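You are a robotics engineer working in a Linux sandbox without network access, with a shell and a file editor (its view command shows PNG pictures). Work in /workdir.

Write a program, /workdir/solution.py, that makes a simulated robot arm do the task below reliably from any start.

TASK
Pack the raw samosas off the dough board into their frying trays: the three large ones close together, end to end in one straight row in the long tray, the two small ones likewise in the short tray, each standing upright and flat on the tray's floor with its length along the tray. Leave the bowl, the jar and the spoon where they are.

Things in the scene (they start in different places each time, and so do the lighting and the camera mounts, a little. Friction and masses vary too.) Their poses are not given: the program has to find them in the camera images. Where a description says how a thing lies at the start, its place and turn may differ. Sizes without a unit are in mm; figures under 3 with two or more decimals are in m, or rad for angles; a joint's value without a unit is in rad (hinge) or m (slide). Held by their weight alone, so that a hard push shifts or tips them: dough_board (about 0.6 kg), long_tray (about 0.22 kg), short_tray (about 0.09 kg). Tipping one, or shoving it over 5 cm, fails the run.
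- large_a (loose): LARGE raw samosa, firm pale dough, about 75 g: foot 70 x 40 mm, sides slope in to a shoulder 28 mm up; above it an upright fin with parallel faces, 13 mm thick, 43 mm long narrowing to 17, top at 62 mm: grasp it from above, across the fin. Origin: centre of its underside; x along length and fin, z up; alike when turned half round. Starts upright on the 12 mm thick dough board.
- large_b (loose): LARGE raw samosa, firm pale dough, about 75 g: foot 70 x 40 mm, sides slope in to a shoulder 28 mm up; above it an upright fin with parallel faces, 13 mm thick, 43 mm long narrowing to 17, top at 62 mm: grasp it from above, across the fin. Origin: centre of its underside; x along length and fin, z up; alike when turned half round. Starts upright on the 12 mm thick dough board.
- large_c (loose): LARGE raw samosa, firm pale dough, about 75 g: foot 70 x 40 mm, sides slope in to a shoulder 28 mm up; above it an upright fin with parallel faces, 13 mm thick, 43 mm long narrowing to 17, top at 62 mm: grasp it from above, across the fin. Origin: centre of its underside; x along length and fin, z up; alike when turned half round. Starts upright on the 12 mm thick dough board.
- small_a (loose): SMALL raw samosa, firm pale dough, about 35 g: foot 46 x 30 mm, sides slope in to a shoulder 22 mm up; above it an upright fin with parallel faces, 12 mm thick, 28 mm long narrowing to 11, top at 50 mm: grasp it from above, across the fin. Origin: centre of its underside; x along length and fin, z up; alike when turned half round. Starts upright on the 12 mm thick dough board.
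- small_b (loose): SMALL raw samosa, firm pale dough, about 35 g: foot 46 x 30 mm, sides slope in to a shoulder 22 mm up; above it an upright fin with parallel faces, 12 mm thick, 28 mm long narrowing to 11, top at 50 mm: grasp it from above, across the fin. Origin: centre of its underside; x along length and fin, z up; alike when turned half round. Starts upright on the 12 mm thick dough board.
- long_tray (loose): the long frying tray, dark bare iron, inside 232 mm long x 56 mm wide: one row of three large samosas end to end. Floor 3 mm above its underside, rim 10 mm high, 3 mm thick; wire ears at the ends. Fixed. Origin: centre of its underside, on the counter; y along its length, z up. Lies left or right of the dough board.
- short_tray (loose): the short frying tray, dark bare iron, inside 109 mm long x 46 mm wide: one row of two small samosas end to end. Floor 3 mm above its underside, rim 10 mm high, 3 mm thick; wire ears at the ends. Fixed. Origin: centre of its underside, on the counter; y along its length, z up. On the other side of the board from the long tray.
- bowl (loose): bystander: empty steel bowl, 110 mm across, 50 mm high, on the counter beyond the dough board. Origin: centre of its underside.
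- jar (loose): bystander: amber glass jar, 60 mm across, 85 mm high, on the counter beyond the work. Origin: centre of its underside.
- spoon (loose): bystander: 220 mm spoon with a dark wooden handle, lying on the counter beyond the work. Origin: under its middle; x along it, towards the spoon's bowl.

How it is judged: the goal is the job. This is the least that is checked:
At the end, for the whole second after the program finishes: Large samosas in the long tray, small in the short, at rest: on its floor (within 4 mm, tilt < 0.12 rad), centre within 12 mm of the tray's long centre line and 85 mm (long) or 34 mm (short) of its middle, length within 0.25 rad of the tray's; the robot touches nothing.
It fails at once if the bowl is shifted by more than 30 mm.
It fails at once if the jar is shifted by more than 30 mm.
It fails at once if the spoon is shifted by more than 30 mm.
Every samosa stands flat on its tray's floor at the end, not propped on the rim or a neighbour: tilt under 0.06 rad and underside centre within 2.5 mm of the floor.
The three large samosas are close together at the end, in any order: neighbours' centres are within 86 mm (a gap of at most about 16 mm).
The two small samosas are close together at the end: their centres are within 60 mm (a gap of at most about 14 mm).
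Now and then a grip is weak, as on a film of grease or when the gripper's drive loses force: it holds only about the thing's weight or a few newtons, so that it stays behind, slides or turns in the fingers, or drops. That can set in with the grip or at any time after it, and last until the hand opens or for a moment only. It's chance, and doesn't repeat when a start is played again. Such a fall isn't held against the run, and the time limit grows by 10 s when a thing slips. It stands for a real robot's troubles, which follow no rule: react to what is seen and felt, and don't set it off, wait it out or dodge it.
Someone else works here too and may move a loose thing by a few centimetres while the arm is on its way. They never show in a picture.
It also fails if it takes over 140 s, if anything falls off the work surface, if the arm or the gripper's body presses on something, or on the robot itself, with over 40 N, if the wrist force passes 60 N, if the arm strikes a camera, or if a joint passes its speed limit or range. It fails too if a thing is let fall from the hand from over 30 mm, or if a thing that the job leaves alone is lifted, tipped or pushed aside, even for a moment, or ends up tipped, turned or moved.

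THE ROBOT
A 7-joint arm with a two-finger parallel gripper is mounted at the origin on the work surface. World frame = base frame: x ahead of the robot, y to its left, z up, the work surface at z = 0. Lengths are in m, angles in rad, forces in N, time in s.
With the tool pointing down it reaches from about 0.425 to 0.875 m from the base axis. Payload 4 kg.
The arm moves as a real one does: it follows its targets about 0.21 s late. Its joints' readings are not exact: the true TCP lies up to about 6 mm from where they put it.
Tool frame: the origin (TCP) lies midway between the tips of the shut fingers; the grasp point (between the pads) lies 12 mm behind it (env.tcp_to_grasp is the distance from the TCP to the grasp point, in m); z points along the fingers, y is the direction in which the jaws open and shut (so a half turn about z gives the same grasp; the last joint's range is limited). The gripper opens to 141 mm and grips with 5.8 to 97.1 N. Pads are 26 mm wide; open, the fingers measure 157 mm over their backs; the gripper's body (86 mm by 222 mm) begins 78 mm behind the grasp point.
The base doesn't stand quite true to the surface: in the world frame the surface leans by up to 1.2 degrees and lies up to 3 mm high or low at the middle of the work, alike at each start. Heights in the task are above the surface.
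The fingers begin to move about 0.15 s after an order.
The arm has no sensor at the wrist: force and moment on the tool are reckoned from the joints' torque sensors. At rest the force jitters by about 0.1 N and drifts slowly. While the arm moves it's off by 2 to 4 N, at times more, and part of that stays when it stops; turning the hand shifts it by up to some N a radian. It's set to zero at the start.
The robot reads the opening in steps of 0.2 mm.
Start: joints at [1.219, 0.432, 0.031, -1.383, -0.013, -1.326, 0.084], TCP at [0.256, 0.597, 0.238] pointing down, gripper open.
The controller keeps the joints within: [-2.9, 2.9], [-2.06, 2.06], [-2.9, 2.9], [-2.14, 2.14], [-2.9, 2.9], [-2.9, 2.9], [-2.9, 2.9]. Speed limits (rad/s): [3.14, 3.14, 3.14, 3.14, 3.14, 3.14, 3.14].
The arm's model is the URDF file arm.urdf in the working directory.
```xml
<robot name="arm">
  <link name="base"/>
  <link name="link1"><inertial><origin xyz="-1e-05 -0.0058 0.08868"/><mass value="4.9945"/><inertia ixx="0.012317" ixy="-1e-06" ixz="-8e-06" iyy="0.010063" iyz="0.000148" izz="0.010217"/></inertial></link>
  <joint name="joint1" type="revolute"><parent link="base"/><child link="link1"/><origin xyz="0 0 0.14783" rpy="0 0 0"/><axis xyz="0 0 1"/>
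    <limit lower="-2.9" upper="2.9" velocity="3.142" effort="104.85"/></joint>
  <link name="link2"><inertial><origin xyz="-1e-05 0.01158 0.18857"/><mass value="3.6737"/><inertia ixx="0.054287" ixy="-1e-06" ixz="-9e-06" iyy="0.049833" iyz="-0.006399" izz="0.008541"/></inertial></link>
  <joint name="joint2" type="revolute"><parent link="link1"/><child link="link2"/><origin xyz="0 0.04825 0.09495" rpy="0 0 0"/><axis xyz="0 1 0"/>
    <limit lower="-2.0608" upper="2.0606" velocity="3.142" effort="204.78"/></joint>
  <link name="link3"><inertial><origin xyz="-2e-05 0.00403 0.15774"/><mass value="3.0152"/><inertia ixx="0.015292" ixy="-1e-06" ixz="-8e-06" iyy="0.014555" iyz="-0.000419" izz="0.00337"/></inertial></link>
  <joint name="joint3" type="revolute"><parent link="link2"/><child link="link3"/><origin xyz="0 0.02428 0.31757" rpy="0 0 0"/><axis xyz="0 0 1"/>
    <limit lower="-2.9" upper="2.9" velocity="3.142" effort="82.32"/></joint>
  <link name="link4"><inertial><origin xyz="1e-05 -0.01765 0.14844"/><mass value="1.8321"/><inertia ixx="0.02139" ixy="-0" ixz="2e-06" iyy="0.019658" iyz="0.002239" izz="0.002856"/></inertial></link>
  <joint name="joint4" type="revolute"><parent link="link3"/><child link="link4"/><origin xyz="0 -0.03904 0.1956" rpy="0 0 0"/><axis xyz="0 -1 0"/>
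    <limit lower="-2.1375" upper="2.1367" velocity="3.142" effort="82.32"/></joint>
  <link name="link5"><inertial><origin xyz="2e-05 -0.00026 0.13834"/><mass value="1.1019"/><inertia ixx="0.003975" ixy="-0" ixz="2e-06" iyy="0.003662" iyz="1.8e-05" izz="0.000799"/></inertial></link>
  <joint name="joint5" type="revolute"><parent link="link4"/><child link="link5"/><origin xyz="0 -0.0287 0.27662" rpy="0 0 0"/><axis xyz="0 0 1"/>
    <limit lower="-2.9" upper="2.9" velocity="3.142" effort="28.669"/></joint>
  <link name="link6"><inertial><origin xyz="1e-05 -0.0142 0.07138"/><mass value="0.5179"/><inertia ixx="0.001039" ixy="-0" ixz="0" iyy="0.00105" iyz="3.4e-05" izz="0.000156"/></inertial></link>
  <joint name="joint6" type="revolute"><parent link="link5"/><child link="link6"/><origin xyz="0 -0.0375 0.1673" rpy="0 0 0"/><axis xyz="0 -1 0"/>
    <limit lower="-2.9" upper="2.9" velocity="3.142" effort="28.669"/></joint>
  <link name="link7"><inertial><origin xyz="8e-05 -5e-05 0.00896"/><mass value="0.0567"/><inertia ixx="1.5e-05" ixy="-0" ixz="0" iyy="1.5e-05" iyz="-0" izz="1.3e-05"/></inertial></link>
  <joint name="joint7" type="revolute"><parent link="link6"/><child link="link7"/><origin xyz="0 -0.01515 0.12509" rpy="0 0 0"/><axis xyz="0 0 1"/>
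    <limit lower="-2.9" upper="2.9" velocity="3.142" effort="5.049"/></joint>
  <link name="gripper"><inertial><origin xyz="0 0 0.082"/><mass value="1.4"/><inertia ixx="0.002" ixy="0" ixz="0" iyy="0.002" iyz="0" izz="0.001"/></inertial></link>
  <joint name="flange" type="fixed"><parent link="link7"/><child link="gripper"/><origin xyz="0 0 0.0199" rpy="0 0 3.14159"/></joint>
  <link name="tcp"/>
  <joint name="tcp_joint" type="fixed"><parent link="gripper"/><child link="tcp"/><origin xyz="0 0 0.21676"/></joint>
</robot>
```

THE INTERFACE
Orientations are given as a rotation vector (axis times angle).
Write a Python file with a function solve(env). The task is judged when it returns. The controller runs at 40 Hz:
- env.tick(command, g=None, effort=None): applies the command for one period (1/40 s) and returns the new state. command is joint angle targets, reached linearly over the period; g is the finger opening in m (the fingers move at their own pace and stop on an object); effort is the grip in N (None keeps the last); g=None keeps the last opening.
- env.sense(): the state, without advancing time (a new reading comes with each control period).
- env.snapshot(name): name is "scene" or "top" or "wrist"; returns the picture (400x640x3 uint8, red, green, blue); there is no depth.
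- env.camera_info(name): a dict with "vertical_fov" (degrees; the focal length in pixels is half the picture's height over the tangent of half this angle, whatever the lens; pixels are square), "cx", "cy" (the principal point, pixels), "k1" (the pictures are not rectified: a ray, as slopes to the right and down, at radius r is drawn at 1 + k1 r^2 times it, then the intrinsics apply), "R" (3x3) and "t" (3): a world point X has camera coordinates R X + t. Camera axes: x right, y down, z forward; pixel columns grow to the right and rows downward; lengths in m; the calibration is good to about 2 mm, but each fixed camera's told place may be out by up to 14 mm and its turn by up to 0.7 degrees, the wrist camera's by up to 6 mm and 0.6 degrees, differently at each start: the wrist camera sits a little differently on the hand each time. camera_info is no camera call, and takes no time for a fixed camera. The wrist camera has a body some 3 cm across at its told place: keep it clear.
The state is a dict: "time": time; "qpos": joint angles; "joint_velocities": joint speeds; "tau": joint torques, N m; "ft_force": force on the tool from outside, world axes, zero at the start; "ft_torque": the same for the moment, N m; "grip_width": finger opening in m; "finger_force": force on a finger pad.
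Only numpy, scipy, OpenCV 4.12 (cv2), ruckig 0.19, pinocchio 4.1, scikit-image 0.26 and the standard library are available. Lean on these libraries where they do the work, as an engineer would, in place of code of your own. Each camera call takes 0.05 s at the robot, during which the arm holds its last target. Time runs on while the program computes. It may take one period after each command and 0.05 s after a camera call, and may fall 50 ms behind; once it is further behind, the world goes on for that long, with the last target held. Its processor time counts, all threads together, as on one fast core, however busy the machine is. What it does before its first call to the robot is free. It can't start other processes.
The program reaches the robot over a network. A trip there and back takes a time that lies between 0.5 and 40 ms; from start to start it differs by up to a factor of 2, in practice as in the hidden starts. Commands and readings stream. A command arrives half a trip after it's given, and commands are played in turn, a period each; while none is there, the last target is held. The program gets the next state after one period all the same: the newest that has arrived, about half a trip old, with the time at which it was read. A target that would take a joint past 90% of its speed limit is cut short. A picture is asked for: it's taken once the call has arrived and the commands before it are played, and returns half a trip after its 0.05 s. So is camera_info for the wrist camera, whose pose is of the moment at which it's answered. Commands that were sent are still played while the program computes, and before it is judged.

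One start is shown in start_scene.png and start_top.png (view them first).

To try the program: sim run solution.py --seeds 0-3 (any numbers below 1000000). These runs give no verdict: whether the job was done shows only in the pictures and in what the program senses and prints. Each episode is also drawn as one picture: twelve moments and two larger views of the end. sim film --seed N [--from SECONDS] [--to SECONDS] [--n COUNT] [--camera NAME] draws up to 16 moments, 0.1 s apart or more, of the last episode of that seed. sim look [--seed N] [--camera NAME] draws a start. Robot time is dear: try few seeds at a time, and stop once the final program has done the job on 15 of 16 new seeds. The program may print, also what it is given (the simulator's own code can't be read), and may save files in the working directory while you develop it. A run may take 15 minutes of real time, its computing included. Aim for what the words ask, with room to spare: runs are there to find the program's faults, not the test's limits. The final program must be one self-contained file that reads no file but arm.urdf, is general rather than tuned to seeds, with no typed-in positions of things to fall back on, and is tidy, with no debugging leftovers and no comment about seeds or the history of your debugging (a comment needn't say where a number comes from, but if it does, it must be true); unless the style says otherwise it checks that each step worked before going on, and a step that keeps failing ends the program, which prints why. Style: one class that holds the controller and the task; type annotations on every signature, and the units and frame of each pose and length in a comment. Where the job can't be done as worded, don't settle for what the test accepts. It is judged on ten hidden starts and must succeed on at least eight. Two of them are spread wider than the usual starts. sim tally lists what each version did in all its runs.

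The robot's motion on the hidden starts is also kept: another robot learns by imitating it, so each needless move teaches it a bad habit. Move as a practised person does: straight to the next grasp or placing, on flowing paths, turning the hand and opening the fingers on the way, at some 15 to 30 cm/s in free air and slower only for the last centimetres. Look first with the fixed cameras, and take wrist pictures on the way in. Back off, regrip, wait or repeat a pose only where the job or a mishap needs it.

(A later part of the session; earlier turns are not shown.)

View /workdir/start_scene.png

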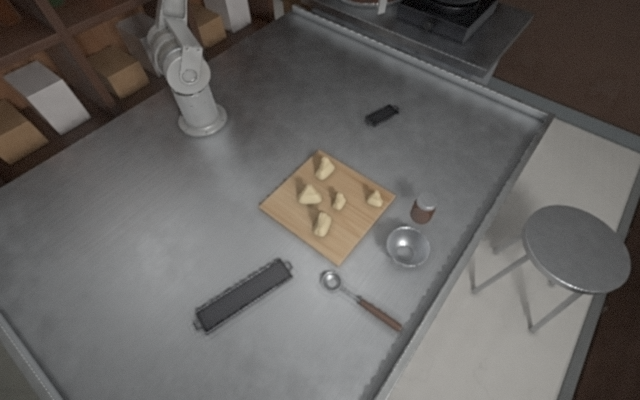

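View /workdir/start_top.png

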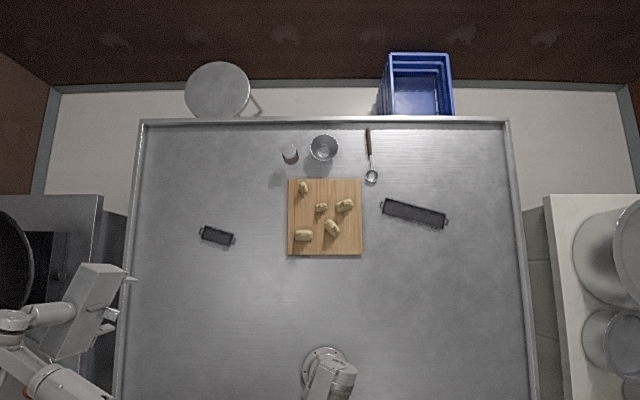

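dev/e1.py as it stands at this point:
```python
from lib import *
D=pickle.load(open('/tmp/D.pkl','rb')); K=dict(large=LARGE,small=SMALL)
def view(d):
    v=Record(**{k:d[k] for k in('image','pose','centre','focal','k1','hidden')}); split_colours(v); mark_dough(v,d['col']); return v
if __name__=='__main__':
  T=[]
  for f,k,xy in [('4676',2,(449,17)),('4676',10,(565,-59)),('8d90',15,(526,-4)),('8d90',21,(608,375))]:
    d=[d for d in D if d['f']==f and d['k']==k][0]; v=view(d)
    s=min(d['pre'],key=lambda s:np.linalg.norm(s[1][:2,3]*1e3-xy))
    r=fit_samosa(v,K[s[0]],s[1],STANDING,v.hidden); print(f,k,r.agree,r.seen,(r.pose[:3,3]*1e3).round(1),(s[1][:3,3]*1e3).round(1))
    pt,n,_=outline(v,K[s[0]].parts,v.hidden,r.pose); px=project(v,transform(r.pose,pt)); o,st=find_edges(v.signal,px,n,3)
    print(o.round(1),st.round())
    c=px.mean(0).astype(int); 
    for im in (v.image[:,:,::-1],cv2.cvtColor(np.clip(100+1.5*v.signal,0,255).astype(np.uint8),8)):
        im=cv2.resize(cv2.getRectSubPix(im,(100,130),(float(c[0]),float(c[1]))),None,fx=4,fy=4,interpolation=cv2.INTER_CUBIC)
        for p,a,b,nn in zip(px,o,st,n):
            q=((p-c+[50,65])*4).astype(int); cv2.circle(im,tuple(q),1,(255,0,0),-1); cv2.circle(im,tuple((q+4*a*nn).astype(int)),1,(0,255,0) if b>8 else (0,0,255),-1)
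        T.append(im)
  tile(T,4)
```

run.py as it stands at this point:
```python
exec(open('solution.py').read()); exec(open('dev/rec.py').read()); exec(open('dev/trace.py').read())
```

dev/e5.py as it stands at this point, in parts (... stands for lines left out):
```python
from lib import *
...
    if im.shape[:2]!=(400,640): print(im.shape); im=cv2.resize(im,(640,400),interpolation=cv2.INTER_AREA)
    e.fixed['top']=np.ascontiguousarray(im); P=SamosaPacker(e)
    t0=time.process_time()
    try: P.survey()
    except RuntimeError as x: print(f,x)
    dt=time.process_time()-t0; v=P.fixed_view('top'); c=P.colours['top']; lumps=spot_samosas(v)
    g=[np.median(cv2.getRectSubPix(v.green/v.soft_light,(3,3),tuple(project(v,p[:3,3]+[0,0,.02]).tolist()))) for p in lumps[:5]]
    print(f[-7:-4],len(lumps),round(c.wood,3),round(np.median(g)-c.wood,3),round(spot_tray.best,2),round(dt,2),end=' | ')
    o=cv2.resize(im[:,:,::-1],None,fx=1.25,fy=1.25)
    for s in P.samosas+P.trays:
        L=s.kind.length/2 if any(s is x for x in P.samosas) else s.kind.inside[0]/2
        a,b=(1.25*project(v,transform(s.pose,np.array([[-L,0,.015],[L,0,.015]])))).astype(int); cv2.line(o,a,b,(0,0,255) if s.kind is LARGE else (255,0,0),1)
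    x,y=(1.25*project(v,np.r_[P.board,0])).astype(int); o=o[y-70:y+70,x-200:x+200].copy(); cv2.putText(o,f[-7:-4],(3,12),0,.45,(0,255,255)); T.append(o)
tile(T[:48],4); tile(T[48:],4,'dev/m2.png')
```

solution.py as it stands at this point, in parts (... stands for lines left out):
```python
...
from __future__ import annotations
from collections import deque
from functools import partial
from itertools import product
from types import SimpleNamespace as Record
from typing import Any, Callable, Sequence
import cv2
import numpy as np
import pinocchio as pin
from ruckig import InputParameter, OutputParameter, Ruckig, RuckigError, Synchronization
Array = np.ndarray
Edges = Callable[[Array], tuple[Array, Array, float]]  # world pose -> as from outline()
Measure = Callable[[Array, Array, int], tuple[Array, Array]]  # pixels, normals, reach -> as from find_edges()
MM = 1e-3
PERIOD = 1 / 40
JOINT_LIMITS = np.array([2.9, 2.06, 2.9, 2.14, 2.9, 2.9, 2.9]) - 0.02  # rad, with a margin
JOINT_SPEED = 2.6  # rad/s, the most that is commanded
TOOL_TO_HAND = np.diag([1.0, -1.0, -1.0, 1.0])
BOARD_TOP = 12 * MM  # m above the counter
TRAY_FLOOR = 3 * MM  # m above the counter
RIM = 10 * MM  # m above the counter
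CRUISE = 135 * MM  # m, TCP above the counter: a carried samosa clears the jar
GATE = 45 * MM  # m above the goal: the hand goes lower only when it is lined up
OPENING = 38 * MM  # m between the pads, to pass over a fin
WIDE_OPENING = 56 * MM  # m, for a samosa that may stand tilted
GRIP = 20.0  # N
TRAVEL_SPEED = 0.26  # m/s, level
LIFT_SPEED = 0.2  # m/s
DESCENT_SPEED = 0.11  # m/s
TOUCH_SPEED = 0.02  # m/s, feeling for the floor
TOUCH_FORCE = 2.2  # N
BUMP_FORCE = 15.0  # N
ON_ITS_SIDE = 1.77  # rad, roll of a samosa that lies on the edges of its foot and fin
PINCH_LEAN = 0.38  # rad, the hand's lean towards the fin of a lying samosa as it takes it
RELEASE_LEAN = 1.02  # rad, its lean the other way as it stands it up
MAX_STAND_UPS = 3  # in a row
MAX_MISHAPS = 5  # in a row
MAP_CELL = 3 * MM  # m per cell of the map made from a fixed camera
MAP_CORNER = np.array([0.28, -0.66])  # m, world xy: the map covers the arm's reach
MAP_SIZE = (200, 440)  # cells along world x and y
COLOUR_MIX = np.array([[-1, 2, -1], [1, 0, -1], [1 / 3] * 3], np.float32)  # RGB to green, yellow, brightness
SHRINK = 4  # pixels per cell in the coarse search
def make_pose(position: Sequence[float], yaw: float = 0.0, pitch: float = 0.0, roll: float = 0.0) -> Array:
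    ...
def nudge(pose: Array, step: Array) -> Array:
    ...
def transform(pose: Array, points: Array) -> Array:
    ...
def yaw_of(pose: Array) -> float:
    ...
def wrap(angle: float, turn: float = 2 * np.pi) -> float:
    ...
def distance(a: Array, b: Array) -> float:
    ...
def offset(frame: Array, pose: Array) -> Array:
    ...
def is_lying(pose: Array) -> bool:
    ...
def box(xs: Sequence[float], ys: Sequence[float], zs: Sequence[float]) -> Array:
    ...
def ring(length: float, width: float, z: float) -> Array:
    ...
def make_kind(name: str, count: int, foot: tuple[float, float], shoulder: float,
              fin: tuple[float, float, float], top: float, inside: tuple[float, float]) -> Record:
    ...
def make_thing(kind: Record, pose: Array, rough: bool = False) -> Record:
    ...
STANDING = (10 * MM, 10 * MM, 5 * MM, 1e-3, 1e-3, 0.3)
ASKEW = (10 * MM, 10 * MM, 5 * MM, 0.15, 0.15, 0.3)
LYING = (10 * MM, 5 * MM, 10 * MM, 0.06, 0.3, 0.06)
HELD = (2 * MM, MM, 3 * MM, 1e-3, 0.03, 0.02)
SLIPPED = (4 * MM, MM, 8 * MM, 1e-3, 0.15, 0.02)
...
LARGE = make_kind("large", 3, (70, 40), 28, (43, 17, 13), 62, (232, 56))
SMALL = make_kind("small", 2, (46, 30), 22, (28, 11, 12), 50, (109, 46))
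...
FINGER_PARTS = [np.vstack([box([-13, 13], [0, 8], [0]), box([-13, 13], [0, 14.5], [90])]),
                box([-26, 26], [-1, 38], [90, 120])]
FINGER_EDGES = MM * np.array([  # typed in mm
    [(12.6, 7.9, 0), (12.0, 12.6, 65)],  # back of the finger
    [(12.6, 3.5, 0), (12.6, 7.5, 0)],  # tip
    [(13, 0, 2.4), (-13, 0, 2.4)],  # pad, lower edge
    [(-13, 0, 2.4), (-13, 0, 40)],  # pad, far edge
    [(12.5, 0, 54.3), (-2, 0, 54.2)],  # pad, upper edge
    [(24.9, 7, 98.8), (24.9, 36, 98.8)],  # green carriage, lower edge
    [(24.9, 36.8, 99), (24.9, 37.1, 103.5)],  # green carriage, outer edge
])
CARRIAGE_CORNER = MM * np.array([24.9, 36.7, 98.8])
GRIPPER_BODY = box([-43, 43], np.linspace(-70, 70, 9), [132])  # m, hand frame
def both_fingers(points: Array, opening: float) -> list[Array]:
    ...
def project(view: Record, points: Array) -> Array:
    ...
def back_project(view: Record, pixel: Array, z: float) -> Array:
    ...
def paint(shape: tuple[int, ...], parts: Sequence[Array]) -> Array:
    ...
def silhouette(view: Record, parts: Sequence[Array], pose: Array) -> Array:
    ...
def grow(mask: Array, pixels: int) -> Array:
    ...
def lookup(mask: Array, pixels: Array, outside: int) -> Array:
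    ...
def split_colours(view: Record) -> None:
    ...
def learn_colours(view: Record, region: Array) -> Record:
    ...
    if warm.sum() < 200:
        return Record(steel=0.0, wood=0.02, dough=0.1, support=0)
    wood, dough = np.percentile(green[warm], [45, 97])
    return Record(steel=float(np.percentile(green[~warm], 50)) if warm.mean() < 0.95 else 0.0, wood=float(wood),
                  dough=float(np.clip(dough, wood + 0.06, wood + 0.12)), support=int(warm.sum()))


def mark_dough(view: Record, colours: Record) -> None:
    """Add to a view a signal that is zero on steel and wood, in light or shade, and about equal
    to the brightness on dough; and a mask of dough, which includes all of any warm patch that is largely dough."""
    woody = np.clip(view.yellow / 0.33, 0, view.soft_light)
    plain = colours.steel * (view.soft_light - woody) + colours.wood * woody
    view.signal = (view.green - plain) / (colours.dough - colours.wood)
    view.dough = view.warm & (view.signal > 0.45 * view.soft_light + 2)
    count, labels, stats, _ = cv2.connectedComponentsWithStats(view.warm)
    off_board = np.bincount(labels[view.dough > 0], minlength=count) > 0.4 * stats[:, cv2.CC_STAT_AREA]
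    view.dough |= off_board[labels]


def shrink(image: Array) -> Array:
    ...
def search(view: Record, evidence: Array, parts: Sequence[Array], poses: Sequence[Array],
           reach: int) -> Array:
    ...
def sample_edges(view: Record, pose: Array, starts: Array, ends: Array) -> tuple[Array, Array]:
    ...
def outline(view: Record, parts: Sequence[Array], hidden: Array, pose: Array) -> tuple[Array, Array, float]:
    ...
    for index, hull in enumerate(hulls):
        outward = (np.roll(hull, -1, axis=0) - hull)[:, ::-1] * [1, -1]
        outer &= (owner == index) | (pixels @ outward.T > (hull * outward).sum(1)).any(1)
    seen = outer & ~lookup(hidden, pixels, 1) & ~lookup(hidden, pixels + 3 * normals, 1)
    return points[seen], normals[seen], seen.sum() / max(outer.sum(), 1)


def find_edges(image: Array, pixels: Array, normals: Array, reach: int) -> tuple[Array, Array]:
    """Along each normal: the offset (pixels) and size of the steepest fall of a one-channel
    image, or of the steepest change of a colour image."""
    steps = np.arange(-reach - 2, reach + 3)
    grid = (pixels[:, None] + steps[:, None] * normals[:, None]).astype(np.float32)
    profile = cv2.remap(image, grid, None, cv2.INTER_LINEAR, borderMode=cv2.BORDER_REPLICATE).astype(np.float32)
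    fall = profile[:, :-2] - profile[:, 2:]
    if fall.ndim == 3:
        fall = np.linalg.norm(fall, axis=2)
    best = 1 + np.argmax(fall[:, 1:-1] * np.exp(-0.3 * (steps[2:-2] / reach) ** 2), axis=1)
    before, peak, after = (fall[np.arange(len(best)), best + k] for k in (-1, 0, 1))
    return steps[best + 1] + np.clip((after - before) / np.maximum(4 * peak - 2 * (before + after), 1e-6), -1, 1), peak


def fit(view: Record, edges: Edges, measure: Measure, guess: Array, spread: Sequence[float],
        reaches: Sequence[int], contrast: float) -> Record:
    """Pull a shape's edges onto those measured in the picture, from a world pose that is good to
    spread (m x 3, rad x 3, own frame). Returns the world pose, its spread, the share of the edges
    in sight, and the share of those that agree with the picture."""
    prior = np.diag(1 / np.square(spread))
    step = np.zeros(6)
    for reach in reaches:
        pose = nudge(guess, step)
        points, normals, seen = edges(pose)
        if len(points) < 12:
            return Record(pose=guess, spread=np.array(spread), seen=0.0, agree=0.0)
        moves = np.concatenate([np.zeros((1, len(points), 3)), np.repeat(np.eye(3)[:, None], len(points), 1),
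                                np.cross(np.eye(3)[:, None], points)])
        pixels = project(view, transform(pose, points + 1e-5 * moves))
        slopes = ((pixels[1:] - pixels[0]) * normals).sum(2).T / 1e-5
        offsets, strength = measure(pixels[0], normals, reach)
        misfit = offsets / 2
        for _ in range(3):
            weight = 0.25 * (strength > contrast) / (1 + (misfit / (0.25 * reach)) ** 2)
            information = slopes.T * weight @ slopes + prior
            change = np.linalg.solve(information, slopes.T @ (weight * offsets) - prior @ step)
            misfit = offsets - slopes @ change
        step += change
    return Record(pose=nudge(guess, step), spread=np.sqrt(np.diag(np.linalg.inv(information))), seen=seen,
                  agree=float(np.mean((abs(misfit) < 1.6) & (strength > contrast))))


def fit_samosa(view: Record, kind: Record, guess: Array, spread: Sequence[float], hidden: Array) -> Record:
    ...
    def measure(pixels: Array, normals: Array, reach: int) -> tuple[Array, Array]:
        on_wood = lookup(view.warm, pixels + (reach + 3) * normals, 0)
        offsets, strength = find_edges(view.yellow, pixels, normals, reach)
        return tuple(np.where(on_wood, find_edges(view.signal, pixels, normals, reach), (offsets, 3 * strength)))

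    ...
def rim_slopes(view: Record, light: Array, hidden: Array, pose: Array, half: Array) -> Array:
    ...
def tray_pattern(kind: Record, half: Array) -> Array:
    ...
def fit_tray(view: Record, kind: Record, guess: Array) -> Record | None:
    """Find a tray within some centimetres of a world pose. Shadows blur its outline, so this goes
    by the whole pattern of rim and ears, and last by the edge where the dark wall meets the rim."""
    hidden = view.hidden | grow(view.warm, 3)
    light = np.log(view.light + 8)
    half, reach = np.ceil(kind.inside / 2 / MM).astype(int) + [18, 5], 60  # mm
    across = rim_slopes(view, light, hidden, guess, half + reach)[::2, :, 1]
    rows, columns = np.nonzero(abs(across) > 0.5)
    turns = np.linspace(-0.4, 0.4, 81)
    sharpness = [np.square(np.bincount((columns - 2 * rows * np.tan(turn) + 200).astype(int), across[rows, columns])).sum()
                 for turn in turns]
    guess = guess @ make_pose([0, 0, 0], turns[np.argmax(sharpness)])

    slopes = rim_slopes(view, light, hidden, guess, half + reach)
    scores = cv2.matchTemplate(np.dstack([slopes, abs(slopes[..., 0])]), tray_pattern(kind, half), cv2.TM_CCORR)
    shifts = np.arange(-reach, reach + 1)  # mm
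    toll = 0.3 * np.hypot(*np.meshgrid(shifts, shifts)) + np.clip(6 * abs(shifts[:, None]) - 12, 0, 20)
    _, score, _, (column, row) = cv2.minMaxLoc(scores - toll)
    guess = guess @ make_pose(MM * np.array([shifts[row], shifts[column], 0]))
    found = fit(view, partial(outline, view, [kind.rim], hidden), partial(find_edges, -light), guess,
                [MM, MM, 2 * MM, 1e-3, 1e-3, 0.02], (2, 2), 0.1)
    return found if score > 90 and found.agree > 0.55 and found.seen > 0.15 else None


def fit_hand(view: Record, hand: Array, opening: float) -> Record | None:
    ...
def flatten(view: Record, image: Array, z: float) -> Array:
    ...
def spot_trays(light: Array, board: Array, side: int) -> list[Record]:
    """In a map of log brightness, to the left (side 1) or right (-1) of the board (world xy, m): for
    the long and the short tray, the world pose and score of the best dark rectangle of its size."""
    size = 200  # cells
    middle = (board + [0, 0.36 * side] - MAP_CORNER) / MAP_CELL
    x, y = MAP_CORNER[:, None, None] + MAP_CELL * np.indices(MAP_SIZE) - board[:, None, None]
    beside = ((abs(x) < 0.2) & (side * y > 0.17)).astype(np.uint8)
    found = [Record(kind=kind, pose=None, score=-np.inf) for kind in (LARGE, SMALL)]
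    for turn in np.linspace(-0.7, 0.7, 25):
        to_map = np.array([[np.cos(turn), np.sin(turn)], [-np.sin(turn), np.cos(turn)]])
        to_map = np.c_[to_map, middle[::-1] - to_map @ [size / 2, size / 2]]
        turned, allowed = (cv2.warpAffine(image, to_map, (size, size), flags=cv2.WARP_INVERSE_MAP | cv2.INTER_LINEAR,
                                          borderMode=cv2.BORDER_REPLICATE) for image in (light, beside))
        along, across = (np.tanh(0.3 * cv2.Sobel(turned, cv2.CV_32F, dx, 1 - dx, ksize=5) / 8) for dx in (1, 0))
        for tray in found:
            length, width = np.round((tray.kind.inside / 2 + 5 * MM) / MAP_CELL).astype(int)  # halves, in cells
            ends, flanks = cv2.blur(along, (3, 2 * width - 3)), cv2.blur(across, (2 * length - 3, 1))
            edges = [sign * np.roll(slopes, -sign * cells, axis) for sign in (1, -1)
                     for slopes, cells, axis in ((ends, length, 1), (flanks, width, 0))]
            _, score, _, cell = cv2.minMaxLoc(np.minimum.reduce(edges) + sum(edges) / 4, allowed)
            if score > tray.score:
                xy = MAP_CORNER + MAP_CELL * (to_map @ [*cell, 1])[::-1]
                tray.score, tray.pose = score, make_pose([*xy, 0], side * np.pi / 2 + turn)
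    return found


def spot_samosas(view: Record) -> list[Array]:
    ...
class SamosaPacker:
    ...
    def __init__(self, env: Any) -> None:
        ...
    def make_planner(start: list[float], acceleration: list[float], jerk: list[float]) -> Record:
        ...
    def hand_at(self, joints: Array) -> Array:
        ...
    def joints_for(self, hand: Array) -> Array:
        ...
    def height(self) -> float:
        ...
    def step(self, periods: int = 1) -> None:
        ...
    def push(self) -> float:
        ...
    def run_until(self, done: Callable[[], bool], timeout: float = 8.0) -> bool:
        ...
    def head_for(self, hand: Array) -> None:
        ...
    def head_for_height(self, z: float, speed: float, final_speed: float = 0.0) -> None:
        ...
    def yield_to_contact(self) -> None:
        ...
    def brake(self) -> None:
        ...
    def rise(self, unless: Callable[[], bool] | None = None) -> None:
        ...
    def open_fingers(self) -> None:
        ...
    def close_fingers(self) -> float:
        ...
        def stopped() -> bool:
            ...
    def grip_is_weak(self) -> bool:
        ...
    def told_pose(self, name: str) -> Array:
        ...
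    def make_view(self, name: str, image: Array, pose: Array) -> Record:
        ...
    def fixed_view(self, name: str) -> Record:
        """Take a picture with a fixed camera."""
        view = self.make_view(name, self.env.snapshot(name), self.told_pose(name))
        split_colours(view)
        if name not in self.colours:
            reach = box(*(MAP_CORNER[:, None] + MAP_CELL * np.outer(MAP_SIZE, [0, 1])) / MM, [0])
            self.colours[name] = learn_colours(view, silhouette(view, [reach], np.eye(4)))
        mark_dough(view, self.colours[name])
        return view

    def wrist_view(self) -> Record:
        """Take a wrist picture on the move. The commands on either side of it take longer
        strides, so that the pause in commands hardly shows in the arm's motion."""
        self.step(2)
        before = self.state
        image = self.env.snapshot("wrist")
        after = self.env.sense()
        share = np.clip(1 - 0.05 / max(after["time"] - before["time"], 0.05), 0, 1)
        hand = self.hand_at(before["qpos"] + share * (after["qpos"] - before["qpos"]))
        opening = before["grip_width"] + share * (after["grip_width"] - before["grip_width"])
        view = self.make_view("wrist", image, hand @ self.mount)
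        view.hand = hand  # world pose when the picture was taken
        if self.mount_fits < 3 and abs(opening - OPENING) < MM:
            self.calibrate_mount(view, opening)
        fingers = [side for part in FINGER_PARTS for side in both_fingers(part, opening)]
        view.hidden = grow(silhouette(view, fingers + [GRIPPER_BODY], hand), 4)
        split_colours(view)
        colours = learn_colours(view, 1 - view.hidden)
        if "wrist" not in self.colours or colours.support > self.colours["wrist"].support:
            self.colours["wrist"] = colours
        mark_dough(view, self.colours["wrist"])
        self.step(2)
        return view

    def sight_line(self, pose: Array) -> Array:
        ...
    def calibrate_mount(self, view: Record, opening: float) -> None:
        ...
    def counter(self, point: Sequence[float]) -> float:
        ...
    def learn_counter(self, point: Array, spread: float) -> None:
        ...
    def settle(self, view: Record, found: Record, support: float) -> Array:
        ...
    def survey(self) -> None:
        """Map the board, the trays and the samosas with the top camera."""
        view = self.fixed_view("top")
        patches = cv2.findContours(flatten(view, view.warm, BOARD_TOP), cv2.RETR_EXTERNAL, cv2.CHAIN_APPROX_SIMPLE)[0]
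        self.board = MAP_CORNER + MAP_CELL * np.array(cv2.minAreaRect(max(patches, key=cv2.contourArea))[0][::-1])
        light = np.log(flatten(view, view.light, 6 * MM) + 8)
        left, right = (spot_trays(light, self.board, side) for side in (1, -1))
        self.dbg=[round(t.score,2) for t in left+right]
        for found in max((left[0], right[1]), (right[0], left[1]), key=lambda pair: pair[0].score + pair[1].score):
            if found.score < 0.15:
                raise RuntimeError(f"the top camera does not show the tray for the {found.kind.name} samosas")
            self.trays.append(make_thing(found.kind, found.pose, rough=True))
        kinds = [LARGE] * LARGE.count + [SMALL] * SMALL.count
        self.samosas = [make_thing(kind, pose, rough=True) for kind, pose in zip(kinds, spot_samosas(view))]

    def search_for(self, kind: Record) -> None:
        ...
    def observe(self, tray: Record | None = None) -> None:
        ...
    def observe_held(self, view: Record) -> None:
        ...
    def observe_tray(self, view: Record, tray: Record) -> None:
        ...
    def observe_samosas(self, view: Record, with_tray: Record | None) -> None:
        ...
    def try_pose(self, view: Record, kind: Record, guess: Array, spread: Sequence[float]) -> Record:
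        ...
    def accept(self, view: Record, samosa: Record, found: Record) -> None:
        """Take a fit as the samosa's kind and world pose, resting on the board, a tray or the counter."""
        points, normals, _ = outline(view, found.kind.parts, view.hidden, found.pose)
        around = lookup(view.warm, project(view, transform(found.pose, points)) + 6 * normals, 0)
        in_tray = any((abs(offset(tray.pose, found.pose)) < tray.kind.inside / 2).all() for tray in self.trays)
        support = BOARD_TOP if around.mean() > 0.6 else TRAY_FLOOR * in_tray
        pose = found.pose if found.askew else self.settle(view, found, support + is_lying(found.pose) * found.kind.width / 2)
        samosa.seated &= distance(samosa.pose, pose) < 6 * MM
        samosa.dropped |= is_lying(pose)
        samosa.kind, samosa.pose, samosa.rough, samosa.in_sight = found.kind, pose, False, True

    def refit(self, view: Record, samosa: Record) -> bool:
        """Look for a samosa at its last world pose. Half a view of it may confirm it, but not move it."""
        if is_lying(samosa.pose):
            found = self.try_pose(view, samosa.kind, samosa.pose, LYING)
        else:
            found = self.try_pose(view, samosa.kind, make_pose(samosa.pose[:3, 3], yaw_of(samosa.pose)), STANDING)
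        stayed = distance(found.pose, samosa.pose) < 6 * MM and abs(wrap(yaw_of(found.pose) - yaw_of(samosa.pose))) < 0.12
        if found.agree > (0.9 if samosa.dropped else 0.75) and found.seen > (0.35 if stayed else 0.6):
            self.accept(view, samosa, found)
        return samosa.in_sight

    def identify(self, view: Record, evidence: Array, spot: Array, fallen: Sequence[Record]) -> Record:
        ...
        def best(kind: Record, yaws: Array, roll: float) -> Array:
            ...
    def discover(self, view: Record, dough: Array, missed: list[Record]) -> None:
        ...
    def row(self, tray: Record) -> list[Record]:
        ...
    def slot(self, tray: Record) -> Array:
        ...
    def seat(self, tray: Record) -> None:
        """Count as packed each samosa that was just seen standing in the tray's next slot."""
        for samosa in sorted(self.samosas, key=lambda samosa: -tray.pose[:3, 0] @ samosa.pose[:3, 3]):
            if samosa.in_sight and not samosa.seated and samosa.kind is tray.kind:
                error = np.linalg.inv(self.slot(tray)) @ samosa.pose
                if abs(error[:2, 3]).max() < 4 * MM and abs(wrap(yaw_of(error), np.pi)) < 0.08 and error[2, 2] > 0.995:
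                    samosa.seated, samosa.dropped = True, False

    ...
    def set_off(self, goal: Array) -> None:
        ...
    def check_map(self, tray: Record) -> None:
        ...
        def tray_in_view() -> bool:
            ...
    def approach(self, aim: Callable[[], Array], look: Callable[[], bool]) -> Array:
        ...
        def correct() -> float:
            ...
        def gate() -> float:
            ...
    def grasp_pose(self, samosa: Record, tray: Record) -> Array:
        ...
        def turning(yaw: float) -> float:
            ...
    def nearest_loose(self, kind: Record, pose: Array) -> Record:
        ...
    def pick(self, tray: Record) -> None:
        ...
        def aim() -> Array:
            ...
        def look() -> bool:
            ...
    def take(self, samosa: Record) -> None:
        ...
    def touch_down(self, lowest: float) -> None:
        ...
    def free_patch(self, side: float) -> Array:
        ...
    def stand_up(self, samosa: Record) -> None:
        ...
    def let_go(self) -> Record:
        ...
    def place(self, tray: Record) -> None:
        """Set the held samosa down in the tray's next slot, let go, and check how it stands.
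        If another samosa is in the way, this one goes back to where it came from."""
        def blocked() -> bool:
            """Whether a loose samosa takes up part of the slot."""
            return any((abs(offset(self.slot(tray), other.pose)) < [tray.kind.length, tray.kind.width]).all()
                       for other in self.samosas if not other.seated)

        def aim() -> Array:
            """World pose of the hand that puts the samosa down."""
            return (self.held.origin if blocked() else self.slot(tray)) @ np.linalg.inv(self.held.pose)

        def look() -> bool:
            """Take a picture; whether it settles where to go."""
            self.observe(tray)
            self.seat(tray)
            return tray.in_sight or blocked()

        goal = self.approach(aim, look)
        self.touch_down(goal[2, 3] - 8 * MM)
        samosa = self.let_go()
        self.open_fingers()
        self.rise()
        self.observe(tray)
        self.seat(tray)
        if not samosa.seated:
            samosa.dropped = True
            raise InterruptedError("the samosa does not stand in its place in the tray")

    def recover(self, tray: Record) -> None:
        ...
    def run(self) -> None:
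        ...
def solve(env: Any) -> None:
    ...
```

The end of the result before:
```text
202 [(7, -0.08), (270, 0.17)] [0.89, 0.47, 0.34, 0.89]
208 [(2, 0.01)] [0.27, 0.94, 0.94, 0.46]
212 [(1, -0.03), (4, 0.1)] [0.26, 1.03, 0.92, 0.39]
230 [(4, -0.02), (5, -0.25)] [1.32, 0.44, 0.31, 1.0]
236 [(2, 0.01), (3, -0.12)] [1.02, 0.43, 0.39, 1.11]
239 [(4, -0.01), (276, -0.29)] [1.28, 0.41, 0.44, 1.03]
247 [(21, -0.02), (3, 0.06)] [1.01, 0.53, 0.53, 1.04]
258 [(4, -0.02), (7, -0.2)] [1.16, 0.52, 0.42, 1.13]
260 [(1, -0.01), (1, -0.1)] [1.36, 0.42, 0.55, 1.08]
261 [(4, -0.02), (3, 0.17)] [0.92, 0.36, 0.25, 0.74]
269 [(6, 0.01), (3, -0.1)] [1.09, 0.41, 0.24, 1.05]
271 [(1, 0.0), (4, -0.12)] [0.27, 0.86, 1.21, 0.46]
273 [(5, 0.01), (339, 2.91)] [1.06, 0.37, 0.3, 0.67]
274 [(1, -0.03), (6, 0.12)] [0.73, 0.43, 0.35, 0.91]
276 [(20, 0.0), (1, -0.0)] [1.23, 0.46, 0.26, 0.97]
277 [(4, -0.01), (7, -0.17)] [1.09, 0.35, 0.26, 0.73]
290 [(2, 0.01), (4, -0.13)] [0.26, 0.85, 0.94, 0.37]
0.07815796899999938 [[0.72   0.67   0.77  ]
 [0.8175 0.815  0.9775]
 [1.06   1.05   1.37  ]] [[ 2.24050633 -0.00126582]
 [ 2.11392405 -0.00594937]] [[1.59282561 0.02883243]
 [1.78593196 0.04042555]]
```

```bash
cd /workdir && sed -i 's/round(spot_tray.best,2),//; s/^for f in sorted(glob.glob(.\/tmp\/L\/\*.png.)):/for f in [f"\/tmp\/L\/{n}.png" for n in (202,208,212,230,236,239,247,258,260,261,269,271,273,274,276,277,290,207,209,200)]:/; s/; tile(T\[48:\],4,.dev\/m2.png.)//' dev/e5.py && python3 dev/e5.py >/dev/null
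```

View /workdir/dev/m.png

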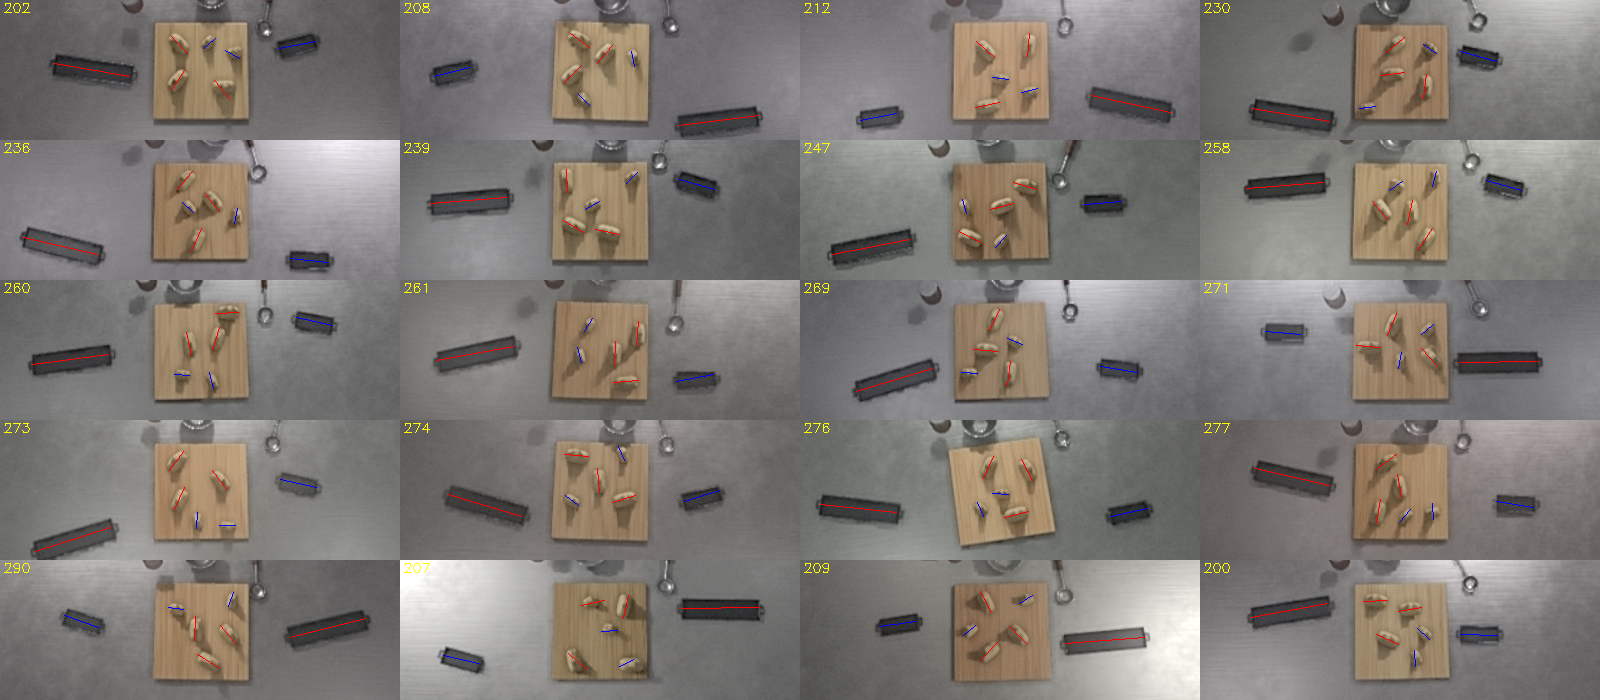

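```bash
cd /workdir && python3 - <<'E'
s=open('solution.py').read()
def rep(a,b):
    global s
    assert s.count(a)==1,a
    s=s.replace(a,b)
def cut(a,b,new):
    global s
    i=s.index(a); j=s.index(b,i); s=s[:i]+new+s[j:]
rep("        self.dbg=[round(t.score,2) for t in left+right]\n","")
rep("found.score < 0.15","found.score < 0.45")
rep("np.tanh(0.3 * cv2.Sobel(turned, cv2.CV_32F, dx, 1 - dx, ksize=5) / 8)","np.tanh(0.04 * cv2.Sobel(turned, cv2.CV_32F, dx, 1 - dx, ksize=5))")
cut("    across = rim_slopes(view, light, hidden, guess, half + reach)[::2, :, 1]","    found = fit(view, partial(outline, view, [kind.rim]",'''    across = rim_slopes(view, light, hidden, guess, half + reach)[::2, :, 1]
    rows, columns = np.nonzero(abs(across) > 0.5)
    turns = np.linspace(-0.4, 0.4, 81)
    sharpness = np.array([np.square(np.bincount((columns - 2 * rows * np.tan(turn) + 200).astype(int),
                                                across[rows, columns])).sum() for turn in turns])
    shifts = np.arange(-reach, reach + 1)  # mm
    toll = 0.3 * np.hypot(*np.meshgrid(shifts, shifts)) + np.clip(6 * abs(shifts[:, None]) - 12, 0, 20)
    matches = []
    for index in {np.argmax(sharpness * (abs(turns) < limit)) for limit in (0.035, 0.125, 1)}:  # brushed steel has lines too
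        turned = guess @ make_pose([0, 0, 0], turns[index])
        slopes = rim_slopes(view, light, hidden, turned, half + reach)
        scores = cv2.matchTemplate(np.dstack([slopes, abs(slopes[..., 0])]), tray_pattern(kind, half), cv2.TM_CCORR)
        _, score, _, (column, row) = cv2.minMaxLoc(scores - toll)
        matches.append((score, turned @ make_pose(MM * np.array([shifts[row], shifts[column], 0]))))
    score, guess = max(matches, key=lambda match: match[0])
''')
open('solution.py','w').write(s)
E
cat > dev/e7.py <<'E'
from e1 import *
import v5
from collections import defaultdict
G=defaultdict(list)
for d in D:
    if d['tray'] and d['trpost'][0]: G[d['f'],d['tray'][0]].append(d['trpost'][1])
rng=np.random.default_rng(0); R=defaultdict(list)
for d in D:
    if not d['tray']: continue
    L=G[d['f'],d['tray'][0]][-6:]
    if not L: continue
    ref=make_pose(np.median([p[:3,3] for p in L],0),np.median([yaw_of(p) for p in L])); v=view(d); k=K[d['tray'][0]]
    if outline(v,[k.rim],v.hidden,ref)[2]<.3: continue
    for mode,g in (('near',ref@make_pose([*rng.normal(0,.001,2),0],rng.normal(0,.01))),('far',ref@make_pose([*rng.normal(0,.012,2),0],rng.normal(0,.06)))):
        for n,m in (('old',v5),('new',solution)):
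            t=time.process_time(); r=m.fit_tray(v,k,g); t=time.process_time()-t
            e=None if r is None else (*(offset(ref,r.pose)*1e3).round(1),round(wrap(yaw_of(r.pose)-yaw_of(ref)),3))
            bad=e is not None and (abs(e[0])>6 or abs(e[1])>5 or abs(e[2])>.035)
            R[mode,n].append((e is None,bad,t))
            if n=='new' and (bad or e is None): print(d['f'],d['k'],k.name,mode,e and np.array(e))
for k,a in R.items(): print(k,len(a),np.sum(a,0)[:2],np.mean(a,0)[2].round(4),np.max(a,0)[2].round(4))
E
python3 dev/e7.py
```

```text
1444 33 large far [13.5    0.3   -0.002]
1444 34 large far [-8.8    0.1   -0.004]
15ac 21 large far [-6.1 -0.3  0. ]
15ac 25 large far [-28.8    -0.     -0.001]
2e97 16 large far [14.3    0.6    0.002]
3384 28 large far [9.8   0.3   0.001]
4676 44 large far [ 7.1 -0.1 -0. ]
899a 21 large far [-9.3    0.5   -0.002]
8ebf 21 large far [ 7.9    0.1   -0.004]
8ebf 30 large far [17.1    0.2   -0.005]
9637 32 large far [11.5    0.1   -0.001]
98f1 15 large far [-7.6 -0.1 -0. ]
98f1 25 large far [-8.7    0.7    0.001]
98f1 26 large far [-6.1  0.2  0. ]
c0e2 16 large near [0.    5.6   0.011]
c0e2 16 large far [-0.1    5.1    0.011]
c0e2 18 large far [-24.      0.     -0.001]
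d18e 37 large far [-35.9     0.1     0.001]
d18e 38 large far [-15.6    -0.      0.002]
('near', 'old') 231 [0. 1.] 0.0152 0.0353
('near', 'new') 231 [0. 1.] 0.0153 0.029
('far', 'old') 231 [ 0. 18.] 0.0152 0.0192
('far', 'new') 231 [ 0. 18.] 0.0206 0.0415
```

```bash
cd /workdir && cat > dev/e8.py <<'E'
from e1 import *
import v5
for d in D:
    if d['tray'] and (d['f'],d['k']) in [('d18e',k) for k in range(5,25)]+[('d18e',49),('4676',58)]:
        v=view(d); o=[]
        for m in (v5,solution):
            r=m.fit_tray(v,K[d['tray'][0]],d['tray'][1]); o.append(r and ((r.pose[:2,3]*1e3).round(1),round(yaw_of(r.pose),3)))
        print(d['f'],d['k'],round(yaw_of(d['tray'][1]),3),o)
E
python3 dev/e8.py; python3 dev/replay.py dev/r_d18e5880.pkl 4 14
```

View /workdir/dev/m.png

```text
4676 58 -1.873 [(array([ 371.8, -236.4]), -1.774), (array([ 365.8, -235.4]), -1.889)]
d18e 5 1.765 [(array([587. , 287.3]), 1.762), (array([587. , 287.3]), 1.762)]
d18e 6 1.762 [(array([568. , 289.4]), 1.574), (array([586.8, 287.3]), 1.762)]
d18e 9 1.574 [None, None]
d18e 10 1.574 [(array([586.8, 287. ]), 1.763), (array([586.8, 287. ]), 1.763)]
d18e 11 1.763 [(array([586.5, 287.1]), 1.76), (array([586.5, 287.1]), 1.76)]
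d18e 12 1.76 [(array([586.5, 287. ]), 1.759), (array([586.5, 287. ]), 1.759)]
d18e 13 1.759 [(array([569.5, 288.9]), 1.58), (array([586.4, 287.5]), 1.757)]
d18e 16 1.58 [(array([568.6, 289. ]), 1.581), (array([568.6, 289. ]), 1.581)]
d18e 17 1.581 [(array([586.4, 287. ]), 1.759), (array([586.4, 287. ]), 1.759)]
d18e 18 1.759 [(array([586.2, 287.2]), 1.757), (array([586.2, 287.2]), 1.757)]
d18e 19 1.757 [(array([586.4, 287.1]), 1.758), (array([586.4, 287.1]), 1.758)]
d18e 20 1.758 [(array([569.3, 289.1]), 1.572), (array([586.4, 287.2]), 1.759)]
d18e 23 1.572 [None, None]
d18e 24 1.572 [(array([586.9, 287. ]), 1.763), (array([586.9, 287. ]), 1.763)]
d18e 49 -1.356 [(array([ 415.5, -417. ]), -1.403), (array([ 418.6, -416.5]), -1.334)]
```

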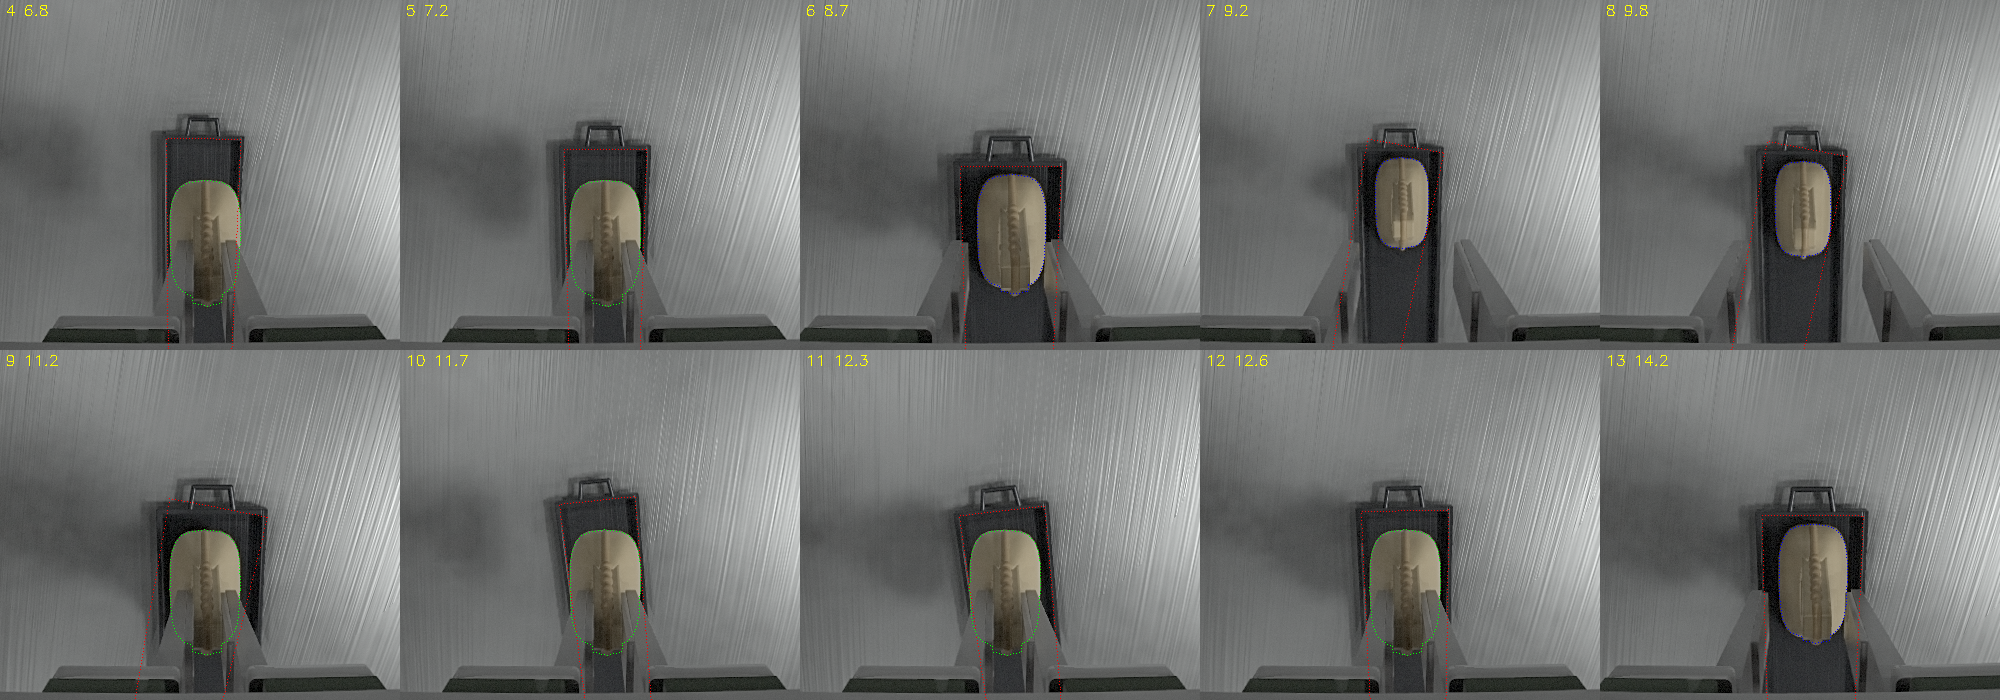

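```bash
cd /workdir && cat > dev/e9.py <<'E'
from e1 import *
from collections import defaultdict
G=defaultdict(list)
for d in D:
    if d['tray'] and d['trpost'][0]: G[d['f'],d['tray'][0]].append(d['trpost'][1])
rng=np.random.default_rng(0); R=defaultdict(list)
for d in D:
    if not d['tray']: continue
    L=G[d['f'],d['tray'][0]][-6:]
    if not L: continue
    ref=make_pose(np.median([p[:3,3] for p in L],0),np.median([yaw_of(p) for p in L])); v=view(d); k=K[d['tray'][0]]
    if outline(v,[k.rim],v.hidden,ref)[2]<.2: continue
    hidden=v.hidden|grow(v.warm,3); light=np.log(v.light+8); half=np.ceil(k.inside/2/MM).astype(int)+[18,5]
    a=rng.normal(0,.1); g=ref@make_pose([0,0,0],a); turns=np.linspace(-.4,.4,81)
    for n,l,th in [('base',light,.5),('th.75',light,.75),('g1',cv2.GaussianBlur(light,(0,0),1),.5),('g1.5',cv2.GaussianBlur(light,(0,0),1.5),.4),('med5',cv2.medianBlur(light,5),.5),('med5.7',cv2.medianBlur(light,5),.7)]:
        ac=rim_slopes(v,l,hidden,g,half+60)[::2,:,1]; r,c=np.nonzero(abs(ac)>th)
        sh=[np.square(np.bincount((c-2*r*np.tan(t)+200).astype(int),ac[r,c])).sum() for t in turns]
        R[n].append(turns[np.argmax(sh)]+a)
for k,a in R.items(): a=abs(np.array(a)); print(k,len(a),(a>.03).sum(),(a>.06).sum(),np.median(a).round(4))
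E
python3 dev/e9.py
```

```text
base 268 7 5 0.0039
th.75 268 5 2 0.0042
g1 268 4 1 0.0041
g1.5 268 5 1 0.0044
med5 268 6 0 0.0041
med5.7 268 17 4 0.0046
```

```bash
cd /workdir && python3 - <<'E'
s=open('solution.py').read()
def rep(a,b):
    global s
    assert s.count(a)==1,a
    s=s.replace(a,b)
def cut(a,b,new):
    global s
    i=s.index(a); j=s.index(b,i); s=s[:i]+new+s[j:]
rep("across = rim_slopes(view, light, hidden, guess, half + reach)[::2, :, 1]","across = rim_slopes(view, cv2.medianBlur(light, 5), hidden, guess, half + reach)[::2, :, 1]")
cut("def find_edges(","    best = 1 + np.argmax",'''def find_edges(image: Array, pixels: Array, normals: Array, reach: int, guide: Array | None = None) -> tuple[Array, Array]:
    """Along each normal: the offset (pixels) and size of the steepest fall of a one-channel image, or of
    the steepest change of a colour image. A fall counts for more where a guide image changes too."""
    steps = np.arange(-reach - 2, reach + 3)
    grid = (pixels[:, None] + steps[:, None] * normals[:, None]).astype(np.float32)

    def falls(source: Array) -> Array:
        """How much an image falls at each step along each normal."""
        profile = cv2.remap(source, grid, None, cv2.INTER_LINEAR, borderMode=cv2.BORDER_REPLICATE).astype(np.float32)
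        return profile[:, :-2] - profile[:, 2:]

    fall = falls(image) if image.ndim == 2 else np.linalg.norm(falls(image), axis=2)
    if guide is not None:
        fall *= 1 + 0.7 * np.tanh(abs(falls(guide)) / 10)
''')
rep("find_edges(view.signal, pixels, normals, reach), (offsets","find_edges(view.signal, pixels, normals, reach, view.light), (offsets")
rep("    view.signal = (view.green - plain) / (colours.dough - colours.wood)\n","    view.signal = cv2.GaussianBlur((view.green - plain) / (colours.dough - colours.wood), (0, 0), blur)\n")
rep("def mark_dough(view: Record, colours: Record)","def mark_dough(view: Record, colours: Record, blur: float)")
rep('''    to the brightness on dough; and a mask of dough, which includes all of any warm patch that is largely dough."""''','''    to the brightness on dough, with a blur (pixels) against noise; and a mask of dough, which
    includes all of any warm patch that is largely dough."""''')
rep("mark_dough(view, self.colours[name])","mark_dough(view, self.colours[name], 0.3)")
rep('mark_dough(view, self.colours["wrist"])','mark_dough(view, self.colours["wrist"], 1.5)')
rep("abs(misfit) < 1.6","abs(misfit) < 1.8")
rep("found.agree > (0.9 if samosa.dropped else 0.75) and","found.agree > (0.9 if samosa.dropped else 0.65 if stayed else 0.75) and")
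rep("samosa.seated &= distance(samosa.pose, pose) < 6 * MM","samosa.seated &= distance(samosa.pose, pose) < 12 * MM")
rep('''                if abs(error[:2, 3]).max() < 4 * MM and abs''','''                if (abs(error[:2, 3]) < [5 * MM, 4 * MM]).all() and abs''')
rep('''        if not samosa.seated:
            samosa.dropped = True
''','''        if put_back:
            raise InterruptedError("another samosa is in the way in the tray")
        if not samosa.seated:
            samosa.dropped = True
''')
rep('''        self.touch_down(goal[2, 3] - 8 * MM)
''','''        put_back = blocked()
        self.touch_down(goal[2, 3] - 8 * MM)
''')
open('solution.py','w').write(s)
E
sed -i 's/mark_dough(v,d\[.col.\])/mark_dough(v,d["col"],1.5)/' dev/e1.py
cat > dev/e10.py <<'E'
from e1 import *
from collections import defaultdict
R=defaultdict(list)
for d in D:
    v=view(d); ch=v.hidden[::3,::3]==0
    g,y,l=(c[::3,::3][ch] for c in(v.green,v.yellow,v.soft_light)); g=g/(l+1); w=y>.28*l+4
    if w.sum()>3000: a=np.percentile(g[w],[45,97,99]); R[d['f']].append(f"{d['k']}:{w.sum()//1000}k {a[0]*1e3:.0f}+{(a[1]-a[0])*1e3:.0f}/{(a[2]-a[0])*1e3:.0f}")
for f,a in R.items(): print(f,' '.join(a[:3]),'...',' '.join(a[-5:]))
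E
python3 dev/e10.py; rm dev/VERB; sim run run.py --seeds 237,221 | cut -c1-200
```

```text
1444 1:3k -18+113/119 2:6k -17+117/121 3:6k -17+117/123 ... 24:11k -16+106/114 25:11k -15+109/114 30:11k -17+84/109 31:11k -16+91/111 32:4k -19+14/16
15ac 0:3k 0+85/91 1:9k -1+86/93 2:10k -0+85/90 ... 11:9k -5+67/84 16:6k -1+86/90 17:6k -2+88/92 18:5k -2+89/92 19:4k -1+59/86
2e97 0:3k -11+95/101 1:5k -11+95/101 6:9k -10+96/102 ... 21:8k -7+55/74 25:3k -9+97/104 26:6k -7+92/100 27:6k -8+93/102 28:5k -8+95/102
3384 0:5k -4+106/114 1:6k -4+108/117 6:7k -3+83/98 ... 13:12k 3+101/106 18:8k -1+81/99 19:11k -1+76/98 24:11k 1+26/89 25:11k 0+59/93
4676 0:5k 72+50/54 1:9k 76+46/52 2:12k 76+48/54 ... 54:10k 71+19/36 55:11k 71+19/37 56:13k 71+20/39 57:12k 71+19/37 58:5k 78+14/16
6134 2:3k 7+58/66 3:12k 21+63/67 4:12k 21+63/67 ... 24:13k 24+62/67 25:4k 28+14/15 29:11k 25+43/61 30:13k 24+43/61 31:6k 28+13/15
899a 0:8k 18+84/93 1:10k 22+81/86 2:11k 22+80/85 ... 19:12k 17+78/83 20:3k 10+71/80 25:11k 15+23/73 26:12k 16+19/73 27:8k 22+11/13
8d90 0:6k 57+59/67 1:11k 63+48/52 2:12k 64+49/52 ... 45:12k 55+52/59 46:12k 55+53/60 47:12k 54+25/48 48:12k 53+25/48 49:16k 54+55/63
8ebf 0:6k 41+58/65 1:10k 42+67/70 2:10k 41+65/69 ... 28:10k 37+60/67 33:3k 41+10/13 34:11k 38+46/62 35:12k 37+52/65 36:6k 39+11/13
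9637 0:3k -26+119/124 1:9k -27+126/133 2:10k -27+125/130 ... 24:4k -38+13/16 28:4k -38+131/139 29:11k -33+80/117 30:14k -32+88/120 31:9k -35+16/19
98f1 1:6k 23+74/78 2:9k 22+76/81 3:9k 22+76/82 ... 23:12k 21+70/77 29:8k 23+60/71 30:9k 24+61/72 36:10k 20+15/60 37:13k 19+13/61
c0e2 0:9k 32+80/86 1:11k 33+81/86 6:9k 33+80/86 ... 21:12k 31+63/77 22:3k 29+14/17 26:11k 27+61/82 27:13k 28+66/84 28:3k 23+17/22
d18e 1:6k 34+83/87 2:10k 36+83/88 28:8k 34+79/86 ... 40:9k 38+75/83 41:9k 40+62/74 42:8k 41+28/71 47:8k 43+21/63 48:11k 43+21/65
f35a 1:4k 30+76/85 2:12k 33+87/96 3:11k 32+85/94 ... 23:8k 33+73/80 24:6k 32+12/14 28:11k 31+16/62 29:12k 31+17/62 30:6k 27+16/19
seed 237: ran (15.05 s, 0.06 s of it while the program computed)
  peaks (forces smoothed over 0.04 s; joint_speed as a share of its limit): {'wrist_N': 1.83, 'joint_speed': 0.26}
  printed:
    4.7 s: the wrist camera could not make out the goal
    6.4 s: the wrist camera could not make out the goal
    8.3 s: the wrist camera could not make out the goal
    10.1 s: the wrist camera could not make out the goal
    11.8 s: the wrist camera could not make out the goal
    13.7 s: the wrist camera could not make out the goal
       small []
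       large []
       mount 2 [ 86.6   4.5 196.6]
    Stopped: the wrist camera could not make out the goal, after 6 tries
    log dev/r_907681ce.pkl
seed 221: ran (44.53 s, 0.05 s of it while the program computed)
  peaks (forces smoothed over 0.04 s; joint_speed as a share of its limit): {'wrist_N': 18.62, 'joint_speed': 0.43}; upsets: ['long_tray was moved 17 mm at 1.4 s']
  printed:
      touch t9.5 push 2.7 foot-floor 1.8 held [ -0.2   0.9 -32.9] plane [-0.0008 -0.0036  0.0028] ff 20
      touch t17.4 push 4.2 foot-floor 1.7 held [  1.3   0.9 -33.8] plane [-0.0008 -0.0044  0.0034] ff 20
      touch t25.4 push 4.1 foot-floor 2.4 held [  1.2   0.8 -32.7] plane [-0.0004 -0.0039  0.0028] ff 20
      touch t34.4 push 3.6 foot-floor 0.9 held [  0.2   0.8 -28. ] plane [-0.0003 -0.0048  0.0022] ff 20
      touch t42.0 push 5.7 foot-floor 0.1 held [  1.1   0.1 -28.7] plane [-0.0002 -0.0061  0.0017] ff 20
       large [[76.4, -0.3, 0.007], [1.0, -1.1, 0.008], [-76.1, -0.8, 0.002]]
       small [[25.9, 0.4, -0.0], [-26.6, -0.2, 0.006]]
       mount 1 [ 81.2   2.9 197.9]
    All five samosas are packed.
    log dev/r_21bbbae9.pkl
seed 221 drawn, picture: /workdir/pics/film_34_221.png
seed 237 drawn, picture: /workdir/pics/film_34_237.png
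2 run
```

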